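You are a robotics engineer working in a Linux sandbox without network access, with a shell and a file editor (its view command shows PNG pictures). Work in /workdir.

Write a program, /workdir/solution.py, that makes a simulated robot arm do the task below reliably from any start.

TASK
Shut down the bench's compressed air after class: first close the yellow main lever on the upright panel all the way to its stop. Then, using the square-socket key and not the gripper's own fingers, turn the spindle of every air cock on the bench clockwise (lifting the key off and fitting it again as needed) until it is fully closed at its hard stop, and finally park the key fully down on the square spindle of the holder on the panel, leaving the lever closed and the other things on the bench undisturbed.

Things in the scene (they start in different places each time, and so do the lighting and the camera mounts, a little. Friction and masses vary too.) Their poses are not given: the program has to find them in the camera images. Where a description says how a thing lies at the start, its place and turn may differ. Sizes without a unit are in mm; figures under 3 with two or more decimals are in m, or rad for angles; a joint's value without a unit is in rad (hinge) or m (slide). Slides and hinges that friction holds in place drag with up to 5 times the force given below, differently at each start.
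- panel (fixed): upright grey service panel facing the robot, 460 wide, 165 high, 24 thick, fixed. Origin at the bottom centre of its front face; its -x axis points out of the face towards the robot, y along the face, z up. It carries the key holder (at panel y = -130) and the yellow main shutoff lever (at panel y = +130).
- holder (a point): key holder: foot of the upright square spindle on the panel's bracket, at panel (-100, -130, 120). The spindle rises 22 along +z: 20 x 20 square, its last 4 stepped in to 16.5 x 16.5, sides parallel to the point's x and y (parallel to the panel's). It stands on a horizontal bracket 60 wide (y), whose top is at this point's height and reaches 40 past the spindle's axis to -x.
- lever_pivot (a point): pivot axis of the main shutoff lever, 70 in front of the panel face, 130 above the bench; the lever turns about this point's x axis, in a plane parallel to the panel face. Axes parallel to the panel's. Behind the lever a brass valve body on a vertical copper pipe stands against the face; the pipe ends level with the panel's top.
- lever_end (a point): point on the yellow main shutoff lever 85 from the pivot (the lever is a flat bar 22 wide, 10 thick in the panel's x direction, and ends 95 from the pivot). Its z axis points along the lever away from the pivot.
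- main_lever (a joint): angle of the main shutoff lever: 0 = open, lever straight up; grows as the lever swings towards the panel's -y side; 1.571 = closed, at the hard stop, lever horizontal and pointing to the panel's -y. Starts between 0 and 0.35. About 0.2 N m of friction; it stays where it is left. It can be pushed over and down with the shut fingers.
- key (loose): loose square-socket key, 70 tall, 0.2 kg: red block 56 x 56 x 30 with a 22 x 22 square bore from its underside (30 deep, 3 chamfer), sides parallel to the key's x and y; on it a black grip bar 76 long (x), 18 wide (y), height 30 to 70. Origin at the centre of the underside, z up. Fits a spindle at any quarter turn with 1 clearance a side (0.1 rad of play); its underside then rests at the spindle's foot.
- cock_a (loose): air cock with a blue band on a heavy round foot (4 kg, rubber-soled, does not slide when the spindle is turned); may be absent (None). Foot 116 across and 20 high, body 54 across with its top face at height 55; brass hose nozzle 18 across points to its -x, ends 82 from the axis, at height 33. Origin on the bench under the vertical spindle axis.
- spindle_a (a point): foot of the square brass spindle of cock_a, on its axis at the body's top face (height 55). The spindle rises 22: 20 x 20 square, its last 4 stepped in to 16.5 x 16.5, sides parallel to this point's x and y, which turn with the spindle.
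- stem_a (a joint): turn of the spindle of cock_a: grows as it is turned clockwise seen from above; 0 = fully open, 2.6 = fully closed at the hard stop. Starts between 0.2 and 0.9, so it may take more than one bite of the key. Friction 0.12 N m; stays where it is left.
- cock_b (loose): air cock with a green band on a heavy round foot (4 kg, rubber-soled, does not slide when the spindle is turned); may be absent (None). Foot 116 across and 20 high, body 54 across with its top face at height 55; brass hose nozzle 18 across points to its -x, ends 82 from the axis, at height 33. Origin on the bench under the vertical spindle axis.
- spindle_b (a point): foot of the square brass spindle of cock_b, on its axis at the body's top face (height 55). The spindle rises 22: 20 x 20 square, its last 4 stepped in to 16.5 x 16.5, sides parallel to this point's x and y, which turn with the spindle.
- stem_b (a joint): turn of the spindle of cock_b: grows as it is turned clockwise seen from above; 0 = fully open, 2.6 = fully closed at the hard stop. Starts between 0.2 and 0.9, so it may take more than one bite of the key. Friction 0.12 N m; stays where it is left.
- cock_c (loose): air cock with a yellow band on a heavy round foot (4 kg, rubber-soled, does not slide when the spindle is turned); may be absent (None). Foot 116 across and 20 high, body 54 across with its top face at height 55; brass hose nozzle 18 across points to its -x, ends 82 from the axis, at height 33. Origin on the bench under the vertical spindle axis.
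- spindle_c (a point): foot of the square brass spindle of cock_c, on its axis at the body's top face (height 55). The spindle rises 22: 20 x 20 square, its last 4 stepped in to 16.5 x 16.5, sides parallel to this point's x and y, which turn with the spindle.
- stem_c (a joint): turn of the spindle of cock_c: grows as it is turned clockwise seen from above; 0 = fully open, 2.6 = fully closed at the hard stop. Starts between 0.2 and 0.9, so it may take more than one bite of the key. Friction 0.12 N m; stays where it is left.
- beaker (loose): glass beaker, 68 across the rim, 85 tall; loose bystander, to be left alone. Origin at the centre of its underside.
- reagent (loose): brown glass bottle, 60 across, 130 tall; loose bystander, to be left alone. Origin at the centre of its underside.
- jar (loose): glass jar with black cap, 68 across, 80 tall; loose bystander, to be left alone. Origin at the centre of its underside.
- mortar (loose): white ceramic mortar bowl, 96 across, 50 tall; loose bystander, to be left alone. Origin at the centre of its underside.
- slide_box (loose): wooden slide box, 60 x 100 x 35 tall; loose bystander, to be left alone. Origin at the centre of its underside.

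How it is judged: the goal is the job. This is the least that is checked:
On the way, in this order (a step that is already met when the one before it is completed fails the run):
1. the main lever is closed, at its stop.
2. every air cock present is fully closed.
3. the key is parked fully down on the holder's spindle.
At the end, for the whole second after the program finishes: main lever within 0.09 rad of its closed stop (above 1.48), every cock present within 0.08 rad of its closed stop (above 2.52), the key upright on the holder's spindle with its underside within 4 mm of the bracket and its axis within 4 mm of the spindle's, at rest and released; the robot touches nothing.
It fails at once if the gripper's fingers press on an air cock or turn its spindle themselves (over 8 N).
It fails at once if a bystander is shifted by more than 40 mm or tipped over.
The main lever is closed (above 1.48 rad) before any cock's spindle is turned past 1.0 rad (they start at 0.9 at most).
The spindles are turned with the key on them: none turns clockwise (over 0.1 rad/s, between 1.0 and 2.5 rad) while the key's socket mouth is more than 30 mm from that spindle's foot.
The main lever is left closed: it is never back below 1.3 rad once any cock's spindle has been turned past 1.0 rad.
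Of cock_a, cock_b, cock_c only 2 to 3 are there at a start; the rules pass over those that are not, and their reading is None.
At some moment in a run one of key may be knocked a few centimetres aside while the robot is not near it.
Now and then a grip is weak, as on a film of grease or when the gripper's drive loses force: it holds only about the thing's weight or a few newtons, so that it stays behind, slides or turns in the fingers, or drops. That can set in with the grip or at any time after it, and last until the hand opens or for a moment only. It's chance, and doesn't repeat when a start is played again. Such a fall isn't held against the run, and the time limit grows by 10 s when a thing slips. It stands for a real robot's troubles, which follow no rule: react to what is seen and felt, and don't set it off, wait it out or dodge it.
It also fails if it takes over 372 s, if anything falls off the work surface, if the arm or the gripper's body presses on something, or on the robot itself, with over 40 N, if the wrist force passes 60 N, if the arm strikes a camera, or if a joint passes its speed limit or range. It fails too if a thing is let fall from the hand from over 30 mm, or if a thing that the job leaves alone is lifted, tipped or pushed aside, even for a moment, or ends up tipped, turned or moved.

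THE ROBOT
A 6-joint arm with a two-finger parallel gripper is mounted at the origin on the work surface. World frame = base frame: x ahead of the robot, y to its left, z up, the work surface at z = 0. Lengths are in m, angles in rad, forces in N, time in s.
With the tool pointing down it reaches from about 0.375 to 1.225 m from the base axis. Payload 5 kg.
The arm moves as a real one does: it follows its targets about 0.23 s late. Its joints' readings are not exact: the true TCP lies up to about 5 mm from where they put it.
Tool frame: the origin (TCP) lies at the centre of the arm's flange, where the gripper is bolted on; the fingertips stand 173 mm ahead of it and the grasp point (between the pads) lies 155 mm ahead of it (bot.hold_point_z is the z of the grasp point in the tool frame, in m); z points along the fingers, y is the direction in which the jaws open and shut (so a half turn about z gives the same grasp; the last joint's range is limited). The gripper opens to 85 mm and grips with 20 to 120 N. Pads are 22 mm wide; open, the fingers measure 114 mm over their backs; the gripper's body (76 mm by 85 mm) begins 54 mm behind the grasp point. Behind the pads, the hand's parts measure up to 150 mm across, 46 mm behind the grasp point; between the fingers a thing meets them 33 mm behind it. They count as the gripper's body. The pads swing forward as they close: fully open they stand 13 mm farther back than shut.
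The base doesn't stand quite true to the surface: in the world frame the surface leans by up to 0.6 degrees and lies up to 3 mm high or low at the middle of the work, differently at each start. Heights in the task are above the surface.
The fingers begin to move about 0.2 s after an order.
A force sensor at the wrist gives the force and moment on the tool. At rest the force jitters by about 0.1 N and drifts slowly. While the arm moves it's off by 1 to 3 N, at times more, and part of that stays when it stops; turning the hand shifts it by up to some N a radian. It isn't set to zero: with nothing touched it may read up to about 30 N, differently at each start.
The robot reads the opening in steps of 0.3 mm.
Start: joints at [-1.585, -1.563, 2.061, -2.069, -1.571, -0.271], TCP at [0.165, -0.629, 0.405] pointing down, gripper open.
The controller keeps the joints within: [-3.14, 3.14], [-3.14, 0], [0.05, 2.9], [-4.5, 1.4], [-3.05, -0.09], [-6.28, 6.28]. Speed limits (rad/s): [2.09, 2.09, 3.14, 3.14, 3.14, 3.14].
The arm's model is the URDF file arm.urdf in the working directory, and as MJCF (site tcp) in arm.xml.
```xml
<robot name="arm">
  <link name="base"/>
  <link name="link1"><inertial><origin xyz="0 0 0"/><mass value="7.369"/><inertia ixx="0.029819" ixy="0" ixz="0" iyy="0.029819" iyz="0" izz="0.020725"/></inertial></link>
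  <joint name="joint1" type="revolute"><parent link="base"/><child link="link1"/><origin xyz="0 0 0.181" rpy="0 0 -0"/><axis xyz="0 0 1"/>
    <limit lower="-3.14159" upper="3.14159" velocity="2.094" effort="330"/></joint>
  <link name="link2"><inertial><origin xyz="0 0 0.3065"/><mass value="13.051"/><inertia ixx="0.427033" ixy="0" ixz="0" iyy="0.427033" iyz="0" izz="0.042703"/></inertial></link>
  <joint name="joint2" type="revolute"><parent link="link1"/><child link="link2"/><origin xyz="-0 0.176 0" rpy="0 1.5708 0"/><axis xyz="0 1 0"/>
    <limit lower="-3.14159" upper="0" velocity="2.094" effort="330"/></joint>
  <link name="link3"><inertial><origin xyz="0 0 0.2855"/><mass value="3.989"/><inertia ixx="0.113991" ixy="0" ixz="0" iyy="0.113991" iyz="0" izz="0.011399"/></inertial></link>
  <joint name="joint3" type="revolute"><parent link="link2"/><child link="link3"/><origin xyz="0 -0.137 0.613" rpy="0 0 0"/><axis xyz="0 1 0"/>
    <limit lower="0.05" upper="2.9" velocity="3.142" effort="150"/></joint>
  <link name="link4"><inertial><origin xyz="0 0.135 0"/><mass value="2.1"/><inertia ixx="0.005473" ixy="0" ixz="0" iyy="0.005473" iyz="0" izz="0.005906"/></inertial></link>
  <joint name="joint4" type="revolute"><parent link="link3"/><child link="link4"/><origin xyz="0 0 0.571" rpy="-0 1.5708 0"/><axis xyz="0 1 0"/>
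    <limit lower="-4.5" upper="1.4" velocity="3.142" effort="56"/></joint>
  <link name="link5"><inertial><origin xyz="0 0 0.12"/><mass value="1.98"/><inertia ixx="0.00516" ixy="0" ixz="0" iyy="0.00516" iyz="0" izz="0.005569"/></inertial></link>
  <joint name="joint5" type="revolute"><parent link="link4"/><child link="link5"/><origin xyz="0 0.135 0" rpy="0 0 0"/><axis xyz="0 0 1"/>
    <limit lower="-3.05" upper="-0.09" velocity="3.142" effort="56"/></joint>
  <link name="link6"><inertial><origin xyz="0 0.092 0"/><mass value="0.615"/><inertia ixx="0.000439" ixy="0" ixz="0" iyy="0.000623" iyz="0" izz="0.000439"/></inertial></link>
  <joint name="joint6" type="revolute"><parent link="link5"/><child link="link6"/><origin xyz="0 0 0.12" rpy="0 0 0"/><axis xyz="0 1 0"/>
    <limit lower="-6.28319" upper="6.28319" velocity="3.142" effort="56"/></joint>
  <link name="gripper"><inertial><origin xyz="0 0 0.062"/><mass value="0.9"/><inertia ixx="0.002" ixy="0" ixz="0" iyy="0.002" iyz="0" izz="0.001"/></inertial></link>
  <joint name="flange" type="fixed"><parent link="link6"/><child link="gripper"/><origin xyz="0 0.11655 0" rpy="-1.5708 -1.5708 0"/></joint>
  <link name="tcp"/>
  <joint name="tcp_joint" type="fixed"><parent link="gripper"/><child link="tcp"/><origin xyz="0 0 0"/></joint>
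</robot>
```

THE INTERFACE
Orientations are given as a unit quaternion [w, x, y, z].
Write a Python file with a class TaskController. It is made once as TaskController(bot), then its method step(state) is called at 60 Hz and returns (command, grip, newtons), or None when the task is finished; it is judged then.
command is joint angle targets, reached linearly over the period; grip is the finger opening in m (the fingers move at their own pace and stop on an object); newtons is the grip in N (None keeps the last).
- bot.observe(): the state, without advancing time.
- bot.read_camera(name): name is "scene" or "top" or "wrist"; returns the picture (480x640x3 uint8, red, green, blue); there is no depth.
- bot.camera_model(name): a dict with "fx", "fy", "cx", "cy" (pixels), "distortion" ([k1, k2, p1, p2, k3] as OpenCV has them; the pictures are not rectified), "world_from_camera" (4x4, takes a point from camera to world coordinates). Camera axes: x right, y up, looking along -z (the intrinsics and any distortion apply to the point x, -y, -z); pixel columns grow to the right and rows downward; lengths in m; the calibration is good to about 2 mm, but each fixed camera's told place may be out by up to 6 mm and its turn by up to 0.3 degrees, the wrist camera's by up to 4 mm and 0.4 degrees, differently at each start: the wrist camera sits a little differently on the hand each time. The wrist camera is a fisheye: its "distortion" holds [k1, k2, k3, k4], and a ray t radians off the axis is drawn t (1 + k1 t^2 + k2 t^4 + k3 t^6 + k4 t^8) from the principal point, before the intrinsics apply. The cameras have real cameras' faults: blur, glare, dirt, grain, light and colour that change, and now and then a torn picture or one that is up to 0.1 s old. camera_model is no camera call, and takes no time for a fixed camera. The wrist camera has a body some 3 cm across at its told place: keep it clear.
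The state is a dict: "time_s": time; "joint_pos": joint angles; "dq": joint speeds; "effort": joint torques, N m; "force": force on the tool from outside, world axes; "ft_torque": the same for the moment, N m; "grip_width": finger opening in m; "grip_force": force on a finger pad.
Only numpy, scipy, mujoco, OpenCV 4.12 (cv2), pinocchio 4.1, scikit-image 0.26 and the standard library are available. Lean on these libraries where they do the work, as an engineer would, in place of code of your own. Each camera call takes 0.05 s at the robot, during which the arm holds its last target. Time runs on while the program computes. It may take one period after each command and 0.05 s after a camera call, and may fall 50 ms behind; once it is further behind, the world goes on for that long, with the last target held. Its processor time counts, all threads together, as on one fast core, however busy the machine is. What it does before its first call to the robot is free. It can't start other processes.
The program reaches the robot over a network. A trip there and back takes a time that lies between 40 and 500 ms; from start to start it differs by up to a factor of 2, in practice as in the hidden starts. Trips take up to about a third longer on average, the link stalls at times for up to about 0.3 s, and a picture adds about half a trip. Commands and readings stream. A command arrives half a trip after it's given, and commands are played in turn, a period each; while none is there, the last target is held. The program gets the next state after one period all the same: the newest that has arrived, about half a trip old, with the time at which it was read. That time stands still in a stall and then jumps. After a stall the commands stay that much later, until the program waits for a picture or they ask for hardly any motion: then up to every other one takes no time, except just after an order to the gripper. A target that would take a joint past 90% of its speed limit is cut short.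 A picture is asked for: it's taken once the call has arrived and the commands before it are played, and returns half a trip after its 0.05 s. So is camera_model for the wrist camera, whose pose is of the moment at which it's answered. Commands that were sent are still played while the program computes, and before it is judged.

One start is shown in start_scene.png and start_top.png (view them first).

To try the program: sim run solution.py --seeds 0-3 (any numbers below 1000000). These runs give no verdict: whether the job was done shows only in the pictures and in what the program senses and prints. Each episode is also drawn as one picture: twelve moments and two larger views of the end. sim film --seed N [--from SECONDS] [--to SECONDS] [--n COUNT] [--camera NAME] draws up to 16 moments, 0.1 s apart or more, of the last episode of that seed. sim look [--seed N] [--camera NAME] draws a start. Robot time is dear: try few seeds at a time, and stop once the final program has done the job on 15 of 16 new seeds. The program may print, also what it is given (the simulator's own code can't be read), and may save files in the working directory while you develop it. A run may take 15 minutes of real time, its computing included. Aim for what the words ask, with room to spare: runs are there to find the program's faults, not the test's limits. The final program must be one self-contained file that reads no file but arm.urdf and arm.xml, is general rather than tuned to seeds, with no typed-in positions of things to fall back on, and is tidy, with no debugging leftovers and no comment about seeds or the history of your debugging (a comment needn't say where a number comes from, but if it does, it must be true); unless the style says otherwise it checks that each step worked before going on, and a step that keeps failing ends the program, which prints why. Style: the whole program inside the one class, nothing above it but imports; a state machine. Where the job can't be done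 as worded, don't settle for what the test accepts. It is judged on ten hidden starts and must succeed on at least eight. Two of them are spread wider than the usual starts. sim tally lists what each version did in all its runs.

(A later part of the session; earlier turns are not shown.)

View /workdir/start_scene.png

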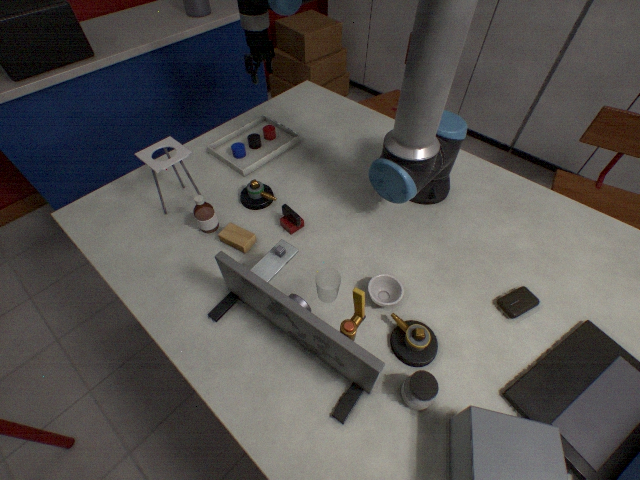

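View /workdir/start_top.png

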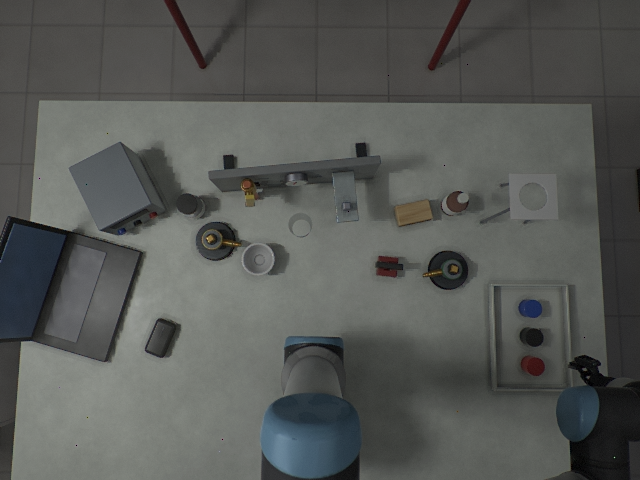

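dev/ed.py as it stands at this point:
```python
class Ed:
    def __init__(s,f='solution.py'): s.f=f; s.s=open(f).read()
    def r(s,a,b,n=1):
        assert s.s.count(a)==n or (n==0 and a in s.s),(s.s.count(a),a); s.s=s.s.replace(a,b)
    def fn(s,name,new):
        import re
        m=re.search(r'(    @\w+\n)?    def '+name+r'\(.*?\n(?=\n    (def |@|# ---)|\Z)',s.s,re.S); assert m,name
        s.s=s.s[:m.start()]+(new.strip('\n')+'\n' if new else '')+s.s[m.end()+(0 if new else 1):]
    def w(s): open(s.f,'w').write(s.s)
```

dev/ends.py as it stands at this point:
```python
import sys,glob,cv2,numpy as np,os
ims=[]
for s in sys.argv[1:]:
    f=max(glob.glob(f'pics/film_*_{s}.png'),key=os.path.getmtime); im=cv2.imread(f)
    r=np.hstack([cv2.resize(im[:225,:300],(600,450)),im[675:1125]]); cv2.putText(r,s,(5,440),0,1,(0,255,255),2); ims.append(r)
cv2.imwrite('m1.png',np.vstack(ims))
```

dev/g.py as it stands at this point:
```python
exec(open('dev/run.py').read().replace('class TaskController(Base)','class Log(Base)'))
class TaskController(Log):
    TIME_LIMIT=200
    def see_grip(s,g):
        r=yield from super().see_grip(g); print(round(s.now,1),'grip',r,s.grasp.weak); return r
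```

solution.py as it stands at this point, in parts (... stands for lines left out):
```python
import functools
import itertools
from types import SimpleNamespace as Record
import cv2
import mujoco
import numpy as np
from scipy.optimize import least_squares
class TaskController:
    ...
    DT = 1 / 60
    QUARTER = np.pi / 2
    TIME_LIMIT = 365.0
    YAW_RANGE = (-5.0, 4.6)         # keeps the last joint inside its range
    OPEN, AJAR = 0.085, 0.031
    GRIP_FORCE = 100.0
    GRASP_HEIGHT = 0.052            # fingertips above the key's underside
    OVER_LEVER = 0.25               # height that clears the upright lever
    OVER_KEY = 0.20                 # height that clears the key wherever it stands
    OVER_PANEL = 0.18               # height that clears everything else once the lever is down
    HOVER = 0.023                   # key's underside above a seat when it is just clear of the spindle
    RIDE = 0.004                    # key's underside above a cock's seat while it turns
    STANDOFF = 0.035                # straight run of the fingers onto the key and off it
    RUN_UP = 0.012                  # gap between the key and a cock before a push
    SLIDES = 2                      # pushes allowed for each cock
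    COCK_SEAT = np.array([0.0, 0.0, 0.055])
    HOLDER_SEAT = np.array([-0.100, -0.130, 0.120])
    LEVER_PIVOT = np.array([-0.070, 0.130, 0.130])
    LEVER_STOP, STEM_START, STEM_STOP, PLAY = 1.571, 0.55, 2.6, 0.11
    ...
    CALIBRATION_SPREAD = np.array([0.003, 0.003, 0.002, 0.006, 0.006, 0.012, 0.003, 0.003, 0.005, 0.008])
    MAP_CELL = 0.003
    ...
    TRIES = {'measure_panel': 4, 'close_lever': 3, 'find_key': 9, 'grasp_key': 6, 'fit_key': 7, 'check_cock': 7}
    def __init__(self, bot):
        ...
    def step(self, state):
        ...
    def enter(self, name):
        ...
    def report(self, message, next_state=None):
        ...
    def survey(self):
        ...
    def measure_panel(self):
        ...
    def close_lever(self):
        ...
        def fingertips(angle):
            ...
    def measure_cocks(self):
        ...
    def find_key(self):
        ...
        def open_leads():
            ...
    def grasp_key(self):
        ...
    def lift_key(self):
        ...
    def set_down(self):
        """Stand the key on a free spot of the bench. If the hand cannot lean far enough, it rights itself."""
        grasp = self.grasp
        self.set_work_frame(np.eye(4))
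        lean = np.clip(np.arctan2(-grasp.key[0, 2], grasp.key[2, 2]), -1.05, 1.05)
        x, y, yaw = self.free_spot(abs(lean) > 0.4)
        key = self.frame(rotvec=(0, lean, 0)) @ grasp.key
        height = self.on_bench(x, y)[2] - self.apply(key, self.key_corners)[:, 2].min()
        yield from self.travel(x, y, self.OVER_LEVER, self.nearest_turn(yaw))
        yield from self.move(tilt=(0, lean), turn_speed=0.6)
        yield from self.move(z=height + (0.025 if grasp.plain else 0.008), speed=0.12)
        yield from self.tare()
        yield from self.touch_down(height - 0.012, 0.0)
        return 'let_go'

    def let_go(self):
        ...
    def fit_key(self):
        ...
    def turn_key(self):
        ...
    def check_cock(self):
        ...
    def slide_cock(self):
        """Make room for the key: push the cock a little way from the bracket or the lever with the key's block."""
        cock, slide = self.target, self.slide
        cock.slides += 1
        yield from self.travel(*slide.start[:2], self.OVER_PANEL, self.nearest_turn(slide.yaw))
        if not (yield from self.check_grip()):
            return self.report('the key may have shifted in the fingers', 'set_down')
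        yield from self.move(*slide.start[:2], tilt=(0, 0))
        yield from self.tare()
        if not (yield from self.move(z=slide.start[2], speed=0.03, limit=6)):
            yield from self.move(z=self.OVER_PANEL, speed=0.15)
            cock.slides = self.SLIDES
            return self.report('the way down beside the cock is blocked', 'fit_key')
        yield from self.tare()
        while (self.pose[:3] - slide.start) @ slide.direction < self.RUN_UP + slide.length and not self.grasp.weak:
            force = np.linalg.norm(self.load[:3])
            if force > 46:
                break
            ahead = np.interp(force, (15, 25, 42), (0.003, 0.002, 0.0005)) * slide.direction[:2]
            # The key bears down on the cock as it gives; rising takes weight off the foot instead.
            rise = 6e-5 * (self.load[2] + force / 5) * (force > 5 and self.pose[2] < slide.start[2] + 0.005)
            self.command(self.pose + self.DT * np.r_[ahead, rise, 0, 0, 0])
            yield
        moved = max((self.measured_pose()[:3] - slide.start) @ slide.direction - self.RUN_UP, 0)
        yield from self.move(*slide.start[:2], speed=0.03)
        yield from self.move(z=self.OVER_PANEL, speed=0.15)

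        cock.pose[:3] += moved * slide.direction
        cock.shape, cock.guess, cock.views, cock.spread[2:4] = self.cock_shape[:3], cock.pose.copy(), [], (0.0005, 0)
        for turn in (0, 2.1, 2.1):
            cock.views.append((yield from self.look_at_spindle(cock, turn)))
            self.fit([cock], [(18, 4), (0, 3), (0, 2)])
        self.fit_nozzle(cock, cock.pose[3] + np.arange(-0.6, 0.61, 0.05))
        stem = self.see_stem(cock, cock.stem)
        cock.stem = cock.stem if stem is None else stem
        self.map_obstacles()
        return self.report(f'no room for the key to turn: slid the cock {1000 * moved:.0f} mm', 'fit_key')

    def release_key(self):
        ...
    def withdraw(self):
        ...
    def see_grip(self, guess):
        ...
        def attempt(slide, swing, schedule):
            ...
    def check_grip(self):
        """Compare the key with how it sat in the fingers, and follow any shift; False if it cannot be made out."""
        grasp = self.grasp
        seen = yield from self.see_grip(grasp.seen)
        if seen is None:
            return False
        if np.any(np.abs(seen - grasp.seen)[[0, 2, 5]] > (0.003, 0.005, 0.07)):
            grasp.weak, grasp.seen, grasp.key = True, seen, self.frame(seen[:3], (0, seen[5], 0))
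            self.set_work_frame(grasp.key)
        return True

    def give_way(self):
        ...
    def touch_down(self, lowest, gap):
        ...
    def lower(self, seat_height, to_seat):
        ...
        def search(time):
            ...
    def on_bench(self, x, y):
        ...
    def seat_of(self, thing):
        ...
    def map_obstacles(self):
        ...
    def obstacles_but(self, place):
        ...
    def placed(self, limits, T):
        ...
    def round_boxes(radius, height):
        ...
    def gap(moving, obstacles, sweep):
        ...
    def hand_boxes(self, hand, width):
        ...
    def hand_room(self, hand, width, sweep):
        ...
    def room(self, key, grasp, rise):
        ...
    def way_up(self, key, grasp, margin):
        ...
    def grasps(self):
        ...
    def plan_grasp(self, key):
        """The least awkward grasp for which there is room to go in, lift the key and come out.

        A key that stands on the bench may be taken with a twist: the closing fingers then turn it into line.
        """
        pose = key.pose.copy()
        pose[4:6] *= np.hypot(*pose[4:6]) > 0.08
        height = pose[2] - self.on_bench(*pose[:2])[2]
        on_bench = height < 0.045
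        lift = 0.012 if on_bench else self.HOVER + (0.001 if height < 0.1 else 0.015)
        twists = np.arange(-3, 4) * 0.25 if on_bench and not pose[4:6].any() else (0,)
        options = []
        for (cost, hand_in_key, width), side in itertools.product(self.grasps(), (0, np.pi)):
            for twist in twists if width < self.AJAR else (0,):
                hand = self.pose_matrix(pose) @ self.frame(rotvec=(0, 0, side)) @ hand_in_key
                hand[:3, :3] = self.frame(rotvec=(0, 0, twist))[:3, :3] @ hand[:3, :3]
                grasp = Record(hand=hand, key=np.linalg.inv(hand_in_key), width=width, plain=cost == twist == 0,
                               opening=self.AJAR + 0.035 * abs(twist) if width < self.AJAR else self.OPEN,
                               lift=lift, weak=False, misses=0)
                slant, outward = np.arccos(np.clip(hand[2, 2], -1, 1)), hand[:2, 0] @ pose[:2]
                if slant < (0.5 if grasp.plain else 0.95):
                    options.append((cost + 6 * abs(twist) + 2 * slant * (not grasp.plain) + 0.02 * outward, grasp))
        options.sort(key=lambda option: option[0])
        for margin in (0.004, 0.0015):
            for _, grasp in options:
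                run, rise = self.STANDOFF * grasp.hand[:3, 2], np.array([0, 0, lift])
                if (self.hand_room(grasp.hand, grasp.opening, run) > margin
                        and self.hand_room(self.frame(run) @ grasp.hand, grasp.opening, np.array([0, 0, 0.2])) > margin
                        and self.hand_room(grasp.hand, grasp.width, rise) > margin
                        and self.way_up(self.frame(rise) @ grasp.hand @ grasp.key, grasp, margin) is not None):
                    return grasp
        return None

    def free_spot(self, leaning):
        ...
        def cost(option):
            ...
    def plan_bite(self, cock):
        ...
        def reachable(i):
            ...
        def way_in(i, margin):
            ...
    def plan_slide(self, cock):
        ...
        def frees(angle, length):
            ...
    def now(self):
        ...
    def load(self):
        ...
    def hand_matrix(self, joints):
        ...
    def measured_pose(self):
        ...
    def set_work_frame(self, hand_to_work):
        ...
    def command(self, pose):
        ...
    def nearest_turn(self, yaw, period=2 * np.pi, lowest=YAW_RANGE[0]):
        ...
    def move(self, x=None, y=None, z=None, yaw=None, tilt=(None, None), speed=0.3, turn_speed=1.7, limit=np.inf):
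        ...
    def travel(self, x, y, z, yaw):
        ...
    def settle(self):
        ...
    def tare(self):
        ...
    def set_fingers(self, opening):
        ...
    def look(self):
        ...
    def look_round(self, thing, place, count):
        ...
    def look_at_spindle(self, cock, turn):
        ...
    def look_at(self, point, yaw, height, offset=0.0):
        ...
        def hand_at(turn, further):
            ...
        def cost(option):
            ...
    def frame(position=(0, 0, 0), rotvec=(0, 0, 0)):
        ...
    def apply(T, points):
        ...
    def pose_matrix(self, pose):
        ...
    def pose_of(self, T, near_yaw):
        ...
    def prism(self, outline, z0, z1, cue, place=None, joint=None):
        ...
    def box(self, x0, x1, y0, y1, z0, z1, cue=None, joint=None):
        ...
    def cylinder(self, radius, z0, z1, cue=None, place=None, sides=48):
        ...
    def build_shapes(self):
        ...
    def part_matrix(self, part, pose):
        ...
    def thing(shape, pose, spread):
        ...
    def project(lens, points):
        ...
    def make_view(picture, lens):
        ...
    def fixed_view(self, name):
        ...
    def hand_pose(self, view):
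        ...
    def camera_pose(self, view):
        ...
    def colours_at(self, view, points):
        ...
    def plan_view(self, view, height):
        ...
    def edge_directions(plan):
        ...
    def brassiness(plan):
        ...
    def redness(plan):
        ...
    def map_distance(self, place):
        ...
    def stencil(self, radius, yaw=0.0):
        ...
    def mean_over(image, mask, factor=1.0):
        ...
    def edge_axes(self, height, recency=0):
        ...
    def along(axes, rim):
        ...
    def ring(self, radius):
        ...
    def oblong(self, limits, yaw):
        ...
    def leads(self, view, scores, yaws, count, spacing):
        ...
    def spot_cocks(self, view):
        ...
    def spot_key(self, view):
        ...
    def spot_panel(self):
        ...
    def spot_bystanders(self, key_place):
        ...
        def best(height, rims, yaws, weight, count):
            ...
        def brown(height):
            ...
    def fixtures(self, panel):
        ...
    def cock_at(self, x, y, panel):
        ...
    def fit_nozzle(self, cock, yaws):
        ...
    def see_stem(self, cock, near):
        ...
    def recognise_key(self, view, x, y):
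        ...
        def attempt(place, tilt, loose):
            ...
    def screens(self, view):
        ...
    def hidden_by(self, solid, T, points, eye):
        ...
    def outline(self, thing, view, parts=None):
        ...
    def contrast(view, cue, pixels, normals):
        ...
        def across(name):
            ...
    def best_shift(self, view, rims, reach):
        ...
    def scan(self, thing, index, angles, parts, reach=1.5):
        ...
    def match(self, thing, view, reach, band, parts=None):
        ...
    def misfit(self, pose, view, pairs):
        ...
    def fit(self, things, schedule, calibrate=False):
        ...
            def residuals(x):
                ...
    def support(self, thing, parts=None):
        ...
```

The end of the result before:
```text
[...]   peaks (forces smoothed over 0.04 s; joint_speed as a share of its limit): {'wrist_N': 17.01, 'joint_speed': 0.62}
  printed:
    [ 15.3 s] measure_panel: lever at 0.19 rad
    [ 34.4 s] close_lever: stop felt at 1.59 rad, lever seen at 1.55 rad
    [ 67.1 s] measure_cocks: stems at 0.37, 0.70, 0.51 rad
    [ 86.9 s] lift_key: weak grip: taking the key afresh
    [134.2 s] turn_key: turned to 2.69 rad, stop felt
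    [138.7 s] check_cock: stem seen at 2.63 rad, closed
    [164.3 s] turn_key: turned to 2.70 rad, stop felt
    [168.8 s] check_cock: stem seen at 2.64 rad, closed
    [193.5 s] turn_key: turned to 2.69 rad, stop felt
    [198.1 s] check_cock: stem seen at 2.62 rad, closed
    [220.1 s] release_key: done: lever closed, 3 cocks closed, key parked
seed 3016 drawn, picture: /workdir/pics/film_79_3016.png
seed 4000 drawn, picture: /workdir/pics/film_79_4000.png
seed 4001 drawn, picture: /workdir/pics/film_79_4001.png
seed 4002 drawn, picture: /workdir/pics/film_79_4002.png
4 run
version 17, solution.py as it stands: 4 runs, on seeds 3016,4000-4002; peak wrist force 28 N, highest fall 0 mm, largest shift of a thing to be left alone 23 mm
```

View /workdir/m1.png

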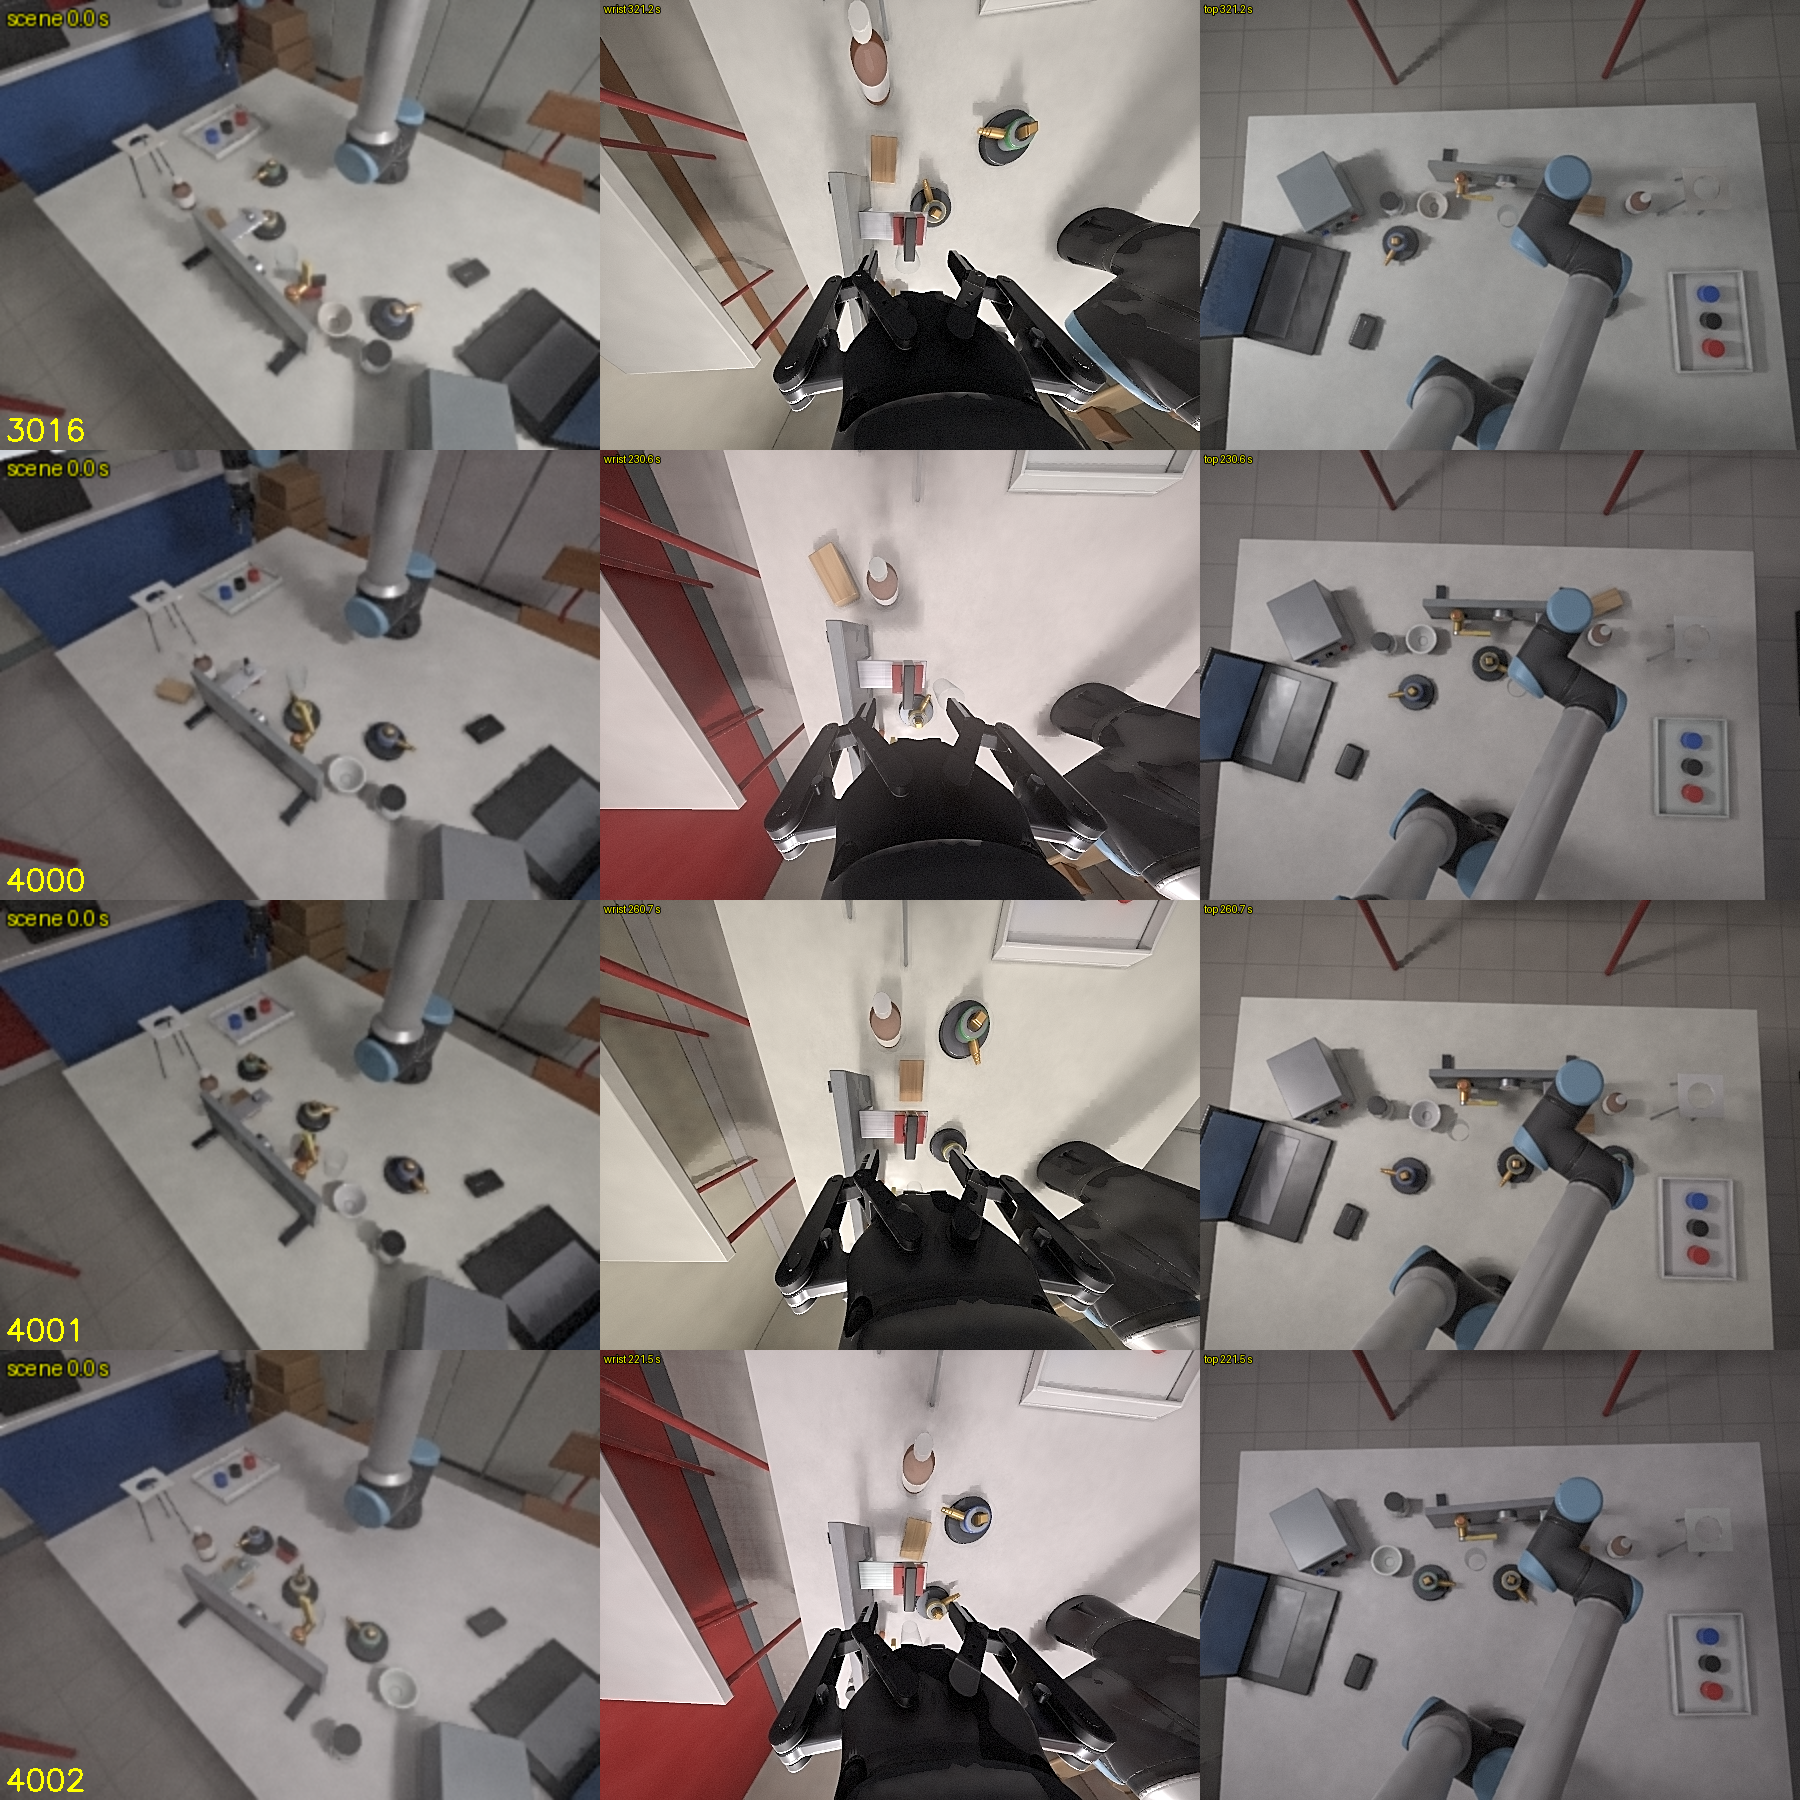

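```bash
cd /workdir && cat > dev/e36.py <<'E'
from ed import Ed
e=Ed()
e.r("""        cock.slides += 1
        yield from self.travel(*slide.start[:2], self.OVER_PANEL, self.nearest_turn(slide.yaw))
        if not (yield from self.check_grip()):
""","""        yield from self.travel(*slide.start[:2], self.OVER_PANEL, self.nearest_turn(slide.yaw))
        if not (yield from self.check_grip()) or self.grasp.weak:
""")
e.r("""        cock.pose[:3] += moved * slide.direction
""","""        cock.slides += not self.grasp.weak
        cock.pose[:3] += moved * slide.direction
""")
e.r("(0.025 if grasp.plain else 0.008)","(0.025 if grasp.unseen else 0.008)")
e.r("""        if seen is None:
            return False
""","""        grasp.unseen = seen is None
        if grasp.unseen:
            return False
""")
e.r("weak=False, misses=0)","weak=False, unseen=False, misses=0)")
e.w()
E
python dev/e36.py; sed -i 's/TIME_LIMIT=200/TIME_LIMIT=365/' dev/g.py; sim run dev/g.py --seeds 3016 2>&1 | cut -c1-200; sim tally | tail -1
```

```text
seed 3016: ran (317.77 s, 8.72 s of it while the program computed)
  peaks (forces smoothed over 0.04 s; joint_speed as a share of its limit): {'wrist_N': 32.66, 'joint_speed': 0.65}
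  printed:
    data/run_5046627755.pkl
    [ 15.1 s] measure_panel: lever at 0.01 rad
    [ 33.5 s] close_lever: stop felt at 1.56 rad, lever seen at 1.55 rad
    [ 69.3 s] measure_cocks: stems at 0.81, 0.23, 0.36 rad
    [ 91.6 s] lift_key: awkward grasp: standing the key on a free spot first
    123.2 grip [-0.0018 -0.     -0.0524 -0.0016 -0.0008 -0.005   0.    ] False
    125.0 grip [-0.0016 -0.     -0.0522 -0.0029 -0.0011 -0.0124  0.    ] False
    130.1 grip [-0.0018 -0.0001 -0.0537 -0.0007 -0.001   0.006   0.    ] False
    [151.4 s] turn_key: turned to 2.65 rad, stop felt
    153.5 grip [-0.0019 -0.0001 -0.0519 -0.0013 -0.0002 -0.0069  0.    ] False
    [156.0 s] check_cock: stem seen at 2.61 rad, closed
    161.1 grip [-0.0022 -0.0001 -0.0538 -0.0009 -0.0011  0.0092  0.    ] False
    [212.8 s] slide_cock: no room for the key to turn: slid the cock 56 mm
    216.0 grip [-0.0026 -0.0002 -0.0548 -0.0016 -0.0012  0.0126  0.    ] False
    [233.7 s] turn_key: turned to 1.88 rad
    235.6 grip [-0.0022 -0.0001 -0.0524 -0.0027 -0.0014 -0.0142  0.    ] False
    [238.8 s] check_cock: stem seen at 1.84 rad
    241.5 grip [-0.0014 -0.0001 -0.0536 -0.0013 -0.0015 -0.011   0.    ] False
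    [260.6 s] turn_key: turned to 2.68 rad, stop felt
    262.6 grip [-0.0023 -0.0001 -0.0539 -0.0015 -0.0007  0.0117  0.    ] False
    [265.1 s] check_cock: stem seen at 2.61 rad, closed
    267.9 grip [-0.0007 -0.0001 -0.053  -0.0019 -0.0008 -0.0334  0.    ] False
    [289.7 s] turn_key: turned to 2.67 rad, stop felt
    291.7 grip [-0.0018 -0.0001 -0.0515 -0.0012 -0.0002 -0.0113  0.    ] False
    [294.2 s] check_cock: stem seen at 2.61 rad, closed
    296.8 grip [-0.0025 -0.0001 -0.0531 -0.0015 -0.0016  0.0168  0.    ] False
    [316.3 s] release_key: done: lever closed, 3 cocks closed, key parked
    mount [-0.0018  0.0024  0.0003  0.0012 -0.0007  0.0096  0.0002 -0.002   0.0036 -0.0088] panel [ 0.6896 -0.013   0.001  -0.1102 -0.0006  0.0029  1.571 ]
seed 3016 drawn, picture: /workdir/pics/film_80_3016.png
1 run
The program as it stands hasn't run.
```

```bash
cd /workdir && sed -i 's/(0.025 if grasp.unseen else 0.008)/(0.025 if grasp.unseen or grasp.misses else 0.008)/' solution.py && awk 'length>120{print FNR": "length}' solution.py; sim tally | tail -2; md5sum solution.py; sim run solution.py --seeds 5000-5003 2>&1 | cut -c1-200; sim tally | tail -1; python dev/ends.py 5000 5001 5002 5003
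```

View /workdir/m1.png

```text
version 18, dev/g.py: 1 runs, on seeds 3016; peak wrist force 33 N, highest fall 0 mm, largest shift of a thing to be left alone 23 mm
The program as it stands hasn't run.
12e7cec4add29fe05f70d532bd07d320  solution.py
seed 5000: ran (239.53 s, 8.09 s of it while the program computed)
  peaks (forces smoothed over 0.04 s; joint_speed as a share of its limit): {'wrist_N': 23.64, 'joint_speed': 0.69}
  printed:
    [ 15.2 s] measure_panel: lever at 0.09 rad
    [ 32.2 s] close_lever: stop felt at 1.54 rad, lever seen at 1.54 rad
    [ 58.4 s] measure_cocks: stems at 0.82, 0.60 rad
    [ 80.9 s] lift_key: awkward grasp: standing the key on a free spot first
    [116.5 s] lift_key: weak grip: taking the key afresh
    [134.9 s] lift_key: weak grip: taking the key afresh
    [179.4 s] turn_key: turned to 2.65 rad, stop felt
    [184.1 s] check_cock: stem seen at 2.61 rad, closed
    [209.4 s] turn_key: turned to 2.69 rad, stop felt
    [214.0 s] check_cock: stem seen at 2.61 rad, closed
    [238.1 s] release_key: done: lever closed, 2 cocks closed, key parked
seed 5001: ran (210.57 s, 6.62 s of it while the program computed)
  peaks (forces smoothed over 0.04 s; joint_speed as a share of its limit): {'wrist_N': 27.09, 'joint_speed': 0.58}
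  printed:
    [ 15.3 s] measure_panel: lever at 0.16 rad
    [ 36.2 s] close_lever: stop felt at 1.64 rad, lever seen at 1.54 rad
    [ 62.3 s] measure_cocks: stems at 0.60, 0.53 rad
    [ 87.5 s] lift_key: awkward grasp: standing the key on a free spot first
    [148.5 s] turn_key: turned to 2.66 rad, stop felt
    [153.3 s] check_cock: stem seen at 2.61 rad, closed
    [179.2 s] turn_key: turned to 2.68 rad, stop felt
    [183.7 s] check_cock: stem seen at 2.60 rad, closed
    [209.1 s] release_key: done: lever closed, 2 cocks closed, key parked
seed 5002: ran (201.65 s, 8.1 s of it while the program computed)
  peaks (forces smoothed over 0.04 s; joint_speed as a share of its limit): {'wrist_N': 24.05, 'joint_speed': 0.84}
  printed:
    [ 14.2 s] measure_panel: lever at 0.05 rad
    [ 31.8 s] close_lever: stop felt at 1.55 rad, lever seen at 1.54 rad
    [ 56.2 s] measure_cocks: stems at 0.58, 0.45 rad
    [ 83.4 s] lift_key: awkward grasp: standing the key on a free spot first
    [144.0 s] turn_key: turned to 2.68 rad, stop felt
    [148.6 s] check_cock: stem seen at 2.61 rad, closed
    [173.3 s] turn_key: turned to 2.65 rad, stop felt
    [177.5 s] check_cock: stem seen at 2.60 rad, closed
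    [200.2 s] release_key: done: lever closed, 2 cocks closed, key parked
seed 5003: ran (203.67 s, 7.83 s of it while the program computed)
  peaks (forces smoothed over 0.04 s; joint_speed as a share of its limit): {'wrist_N': 23.63, 'joint_speed': 0.89}
  printed:
    [ 14.7 s] measure_panel: lever at 0.23 rad
    [ 33.0 s] close_lever: stop felt at 1.58 rad, lever seen at 1.54 rad
    [ 58.2 s] measure_cocks: stems at 0.54, 0.55 rad
    [ 84.6 s] lift_key: awkward grasp: standing the key on a free spot first
    [146.3 s] turn_key: turned to 2.66 rad, stop felt
    [150.8 s] check_cock: stem seen at 2.60 rad, closed
    [175.9 s] turn_key: turned to 2.65 rad, stop felt
    [180.4 s] check_cock: stem seen at 2.59 rad, closed
    [202.2 s] release_key: done: lever closed, 2 cocks closed, key parked
seed 5000 drawn, picture: /workdir/pics/film_84_5000.png
seed 5001 drawn, picture: /workdir/pics/film_84_5001.png
seed 5002 drawn, picture: /workdir/pics/film_84_5002.png
seed 5003 drawn, picture: /workdir/pics/film_84_5003.png
4 run
version 19, solution.py as it stands: 4 runs, on seeds 5000-5003; peak wrist force 27 N, highest fall 0 mm, largest shift of a thing to be left alone 1 mm
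```

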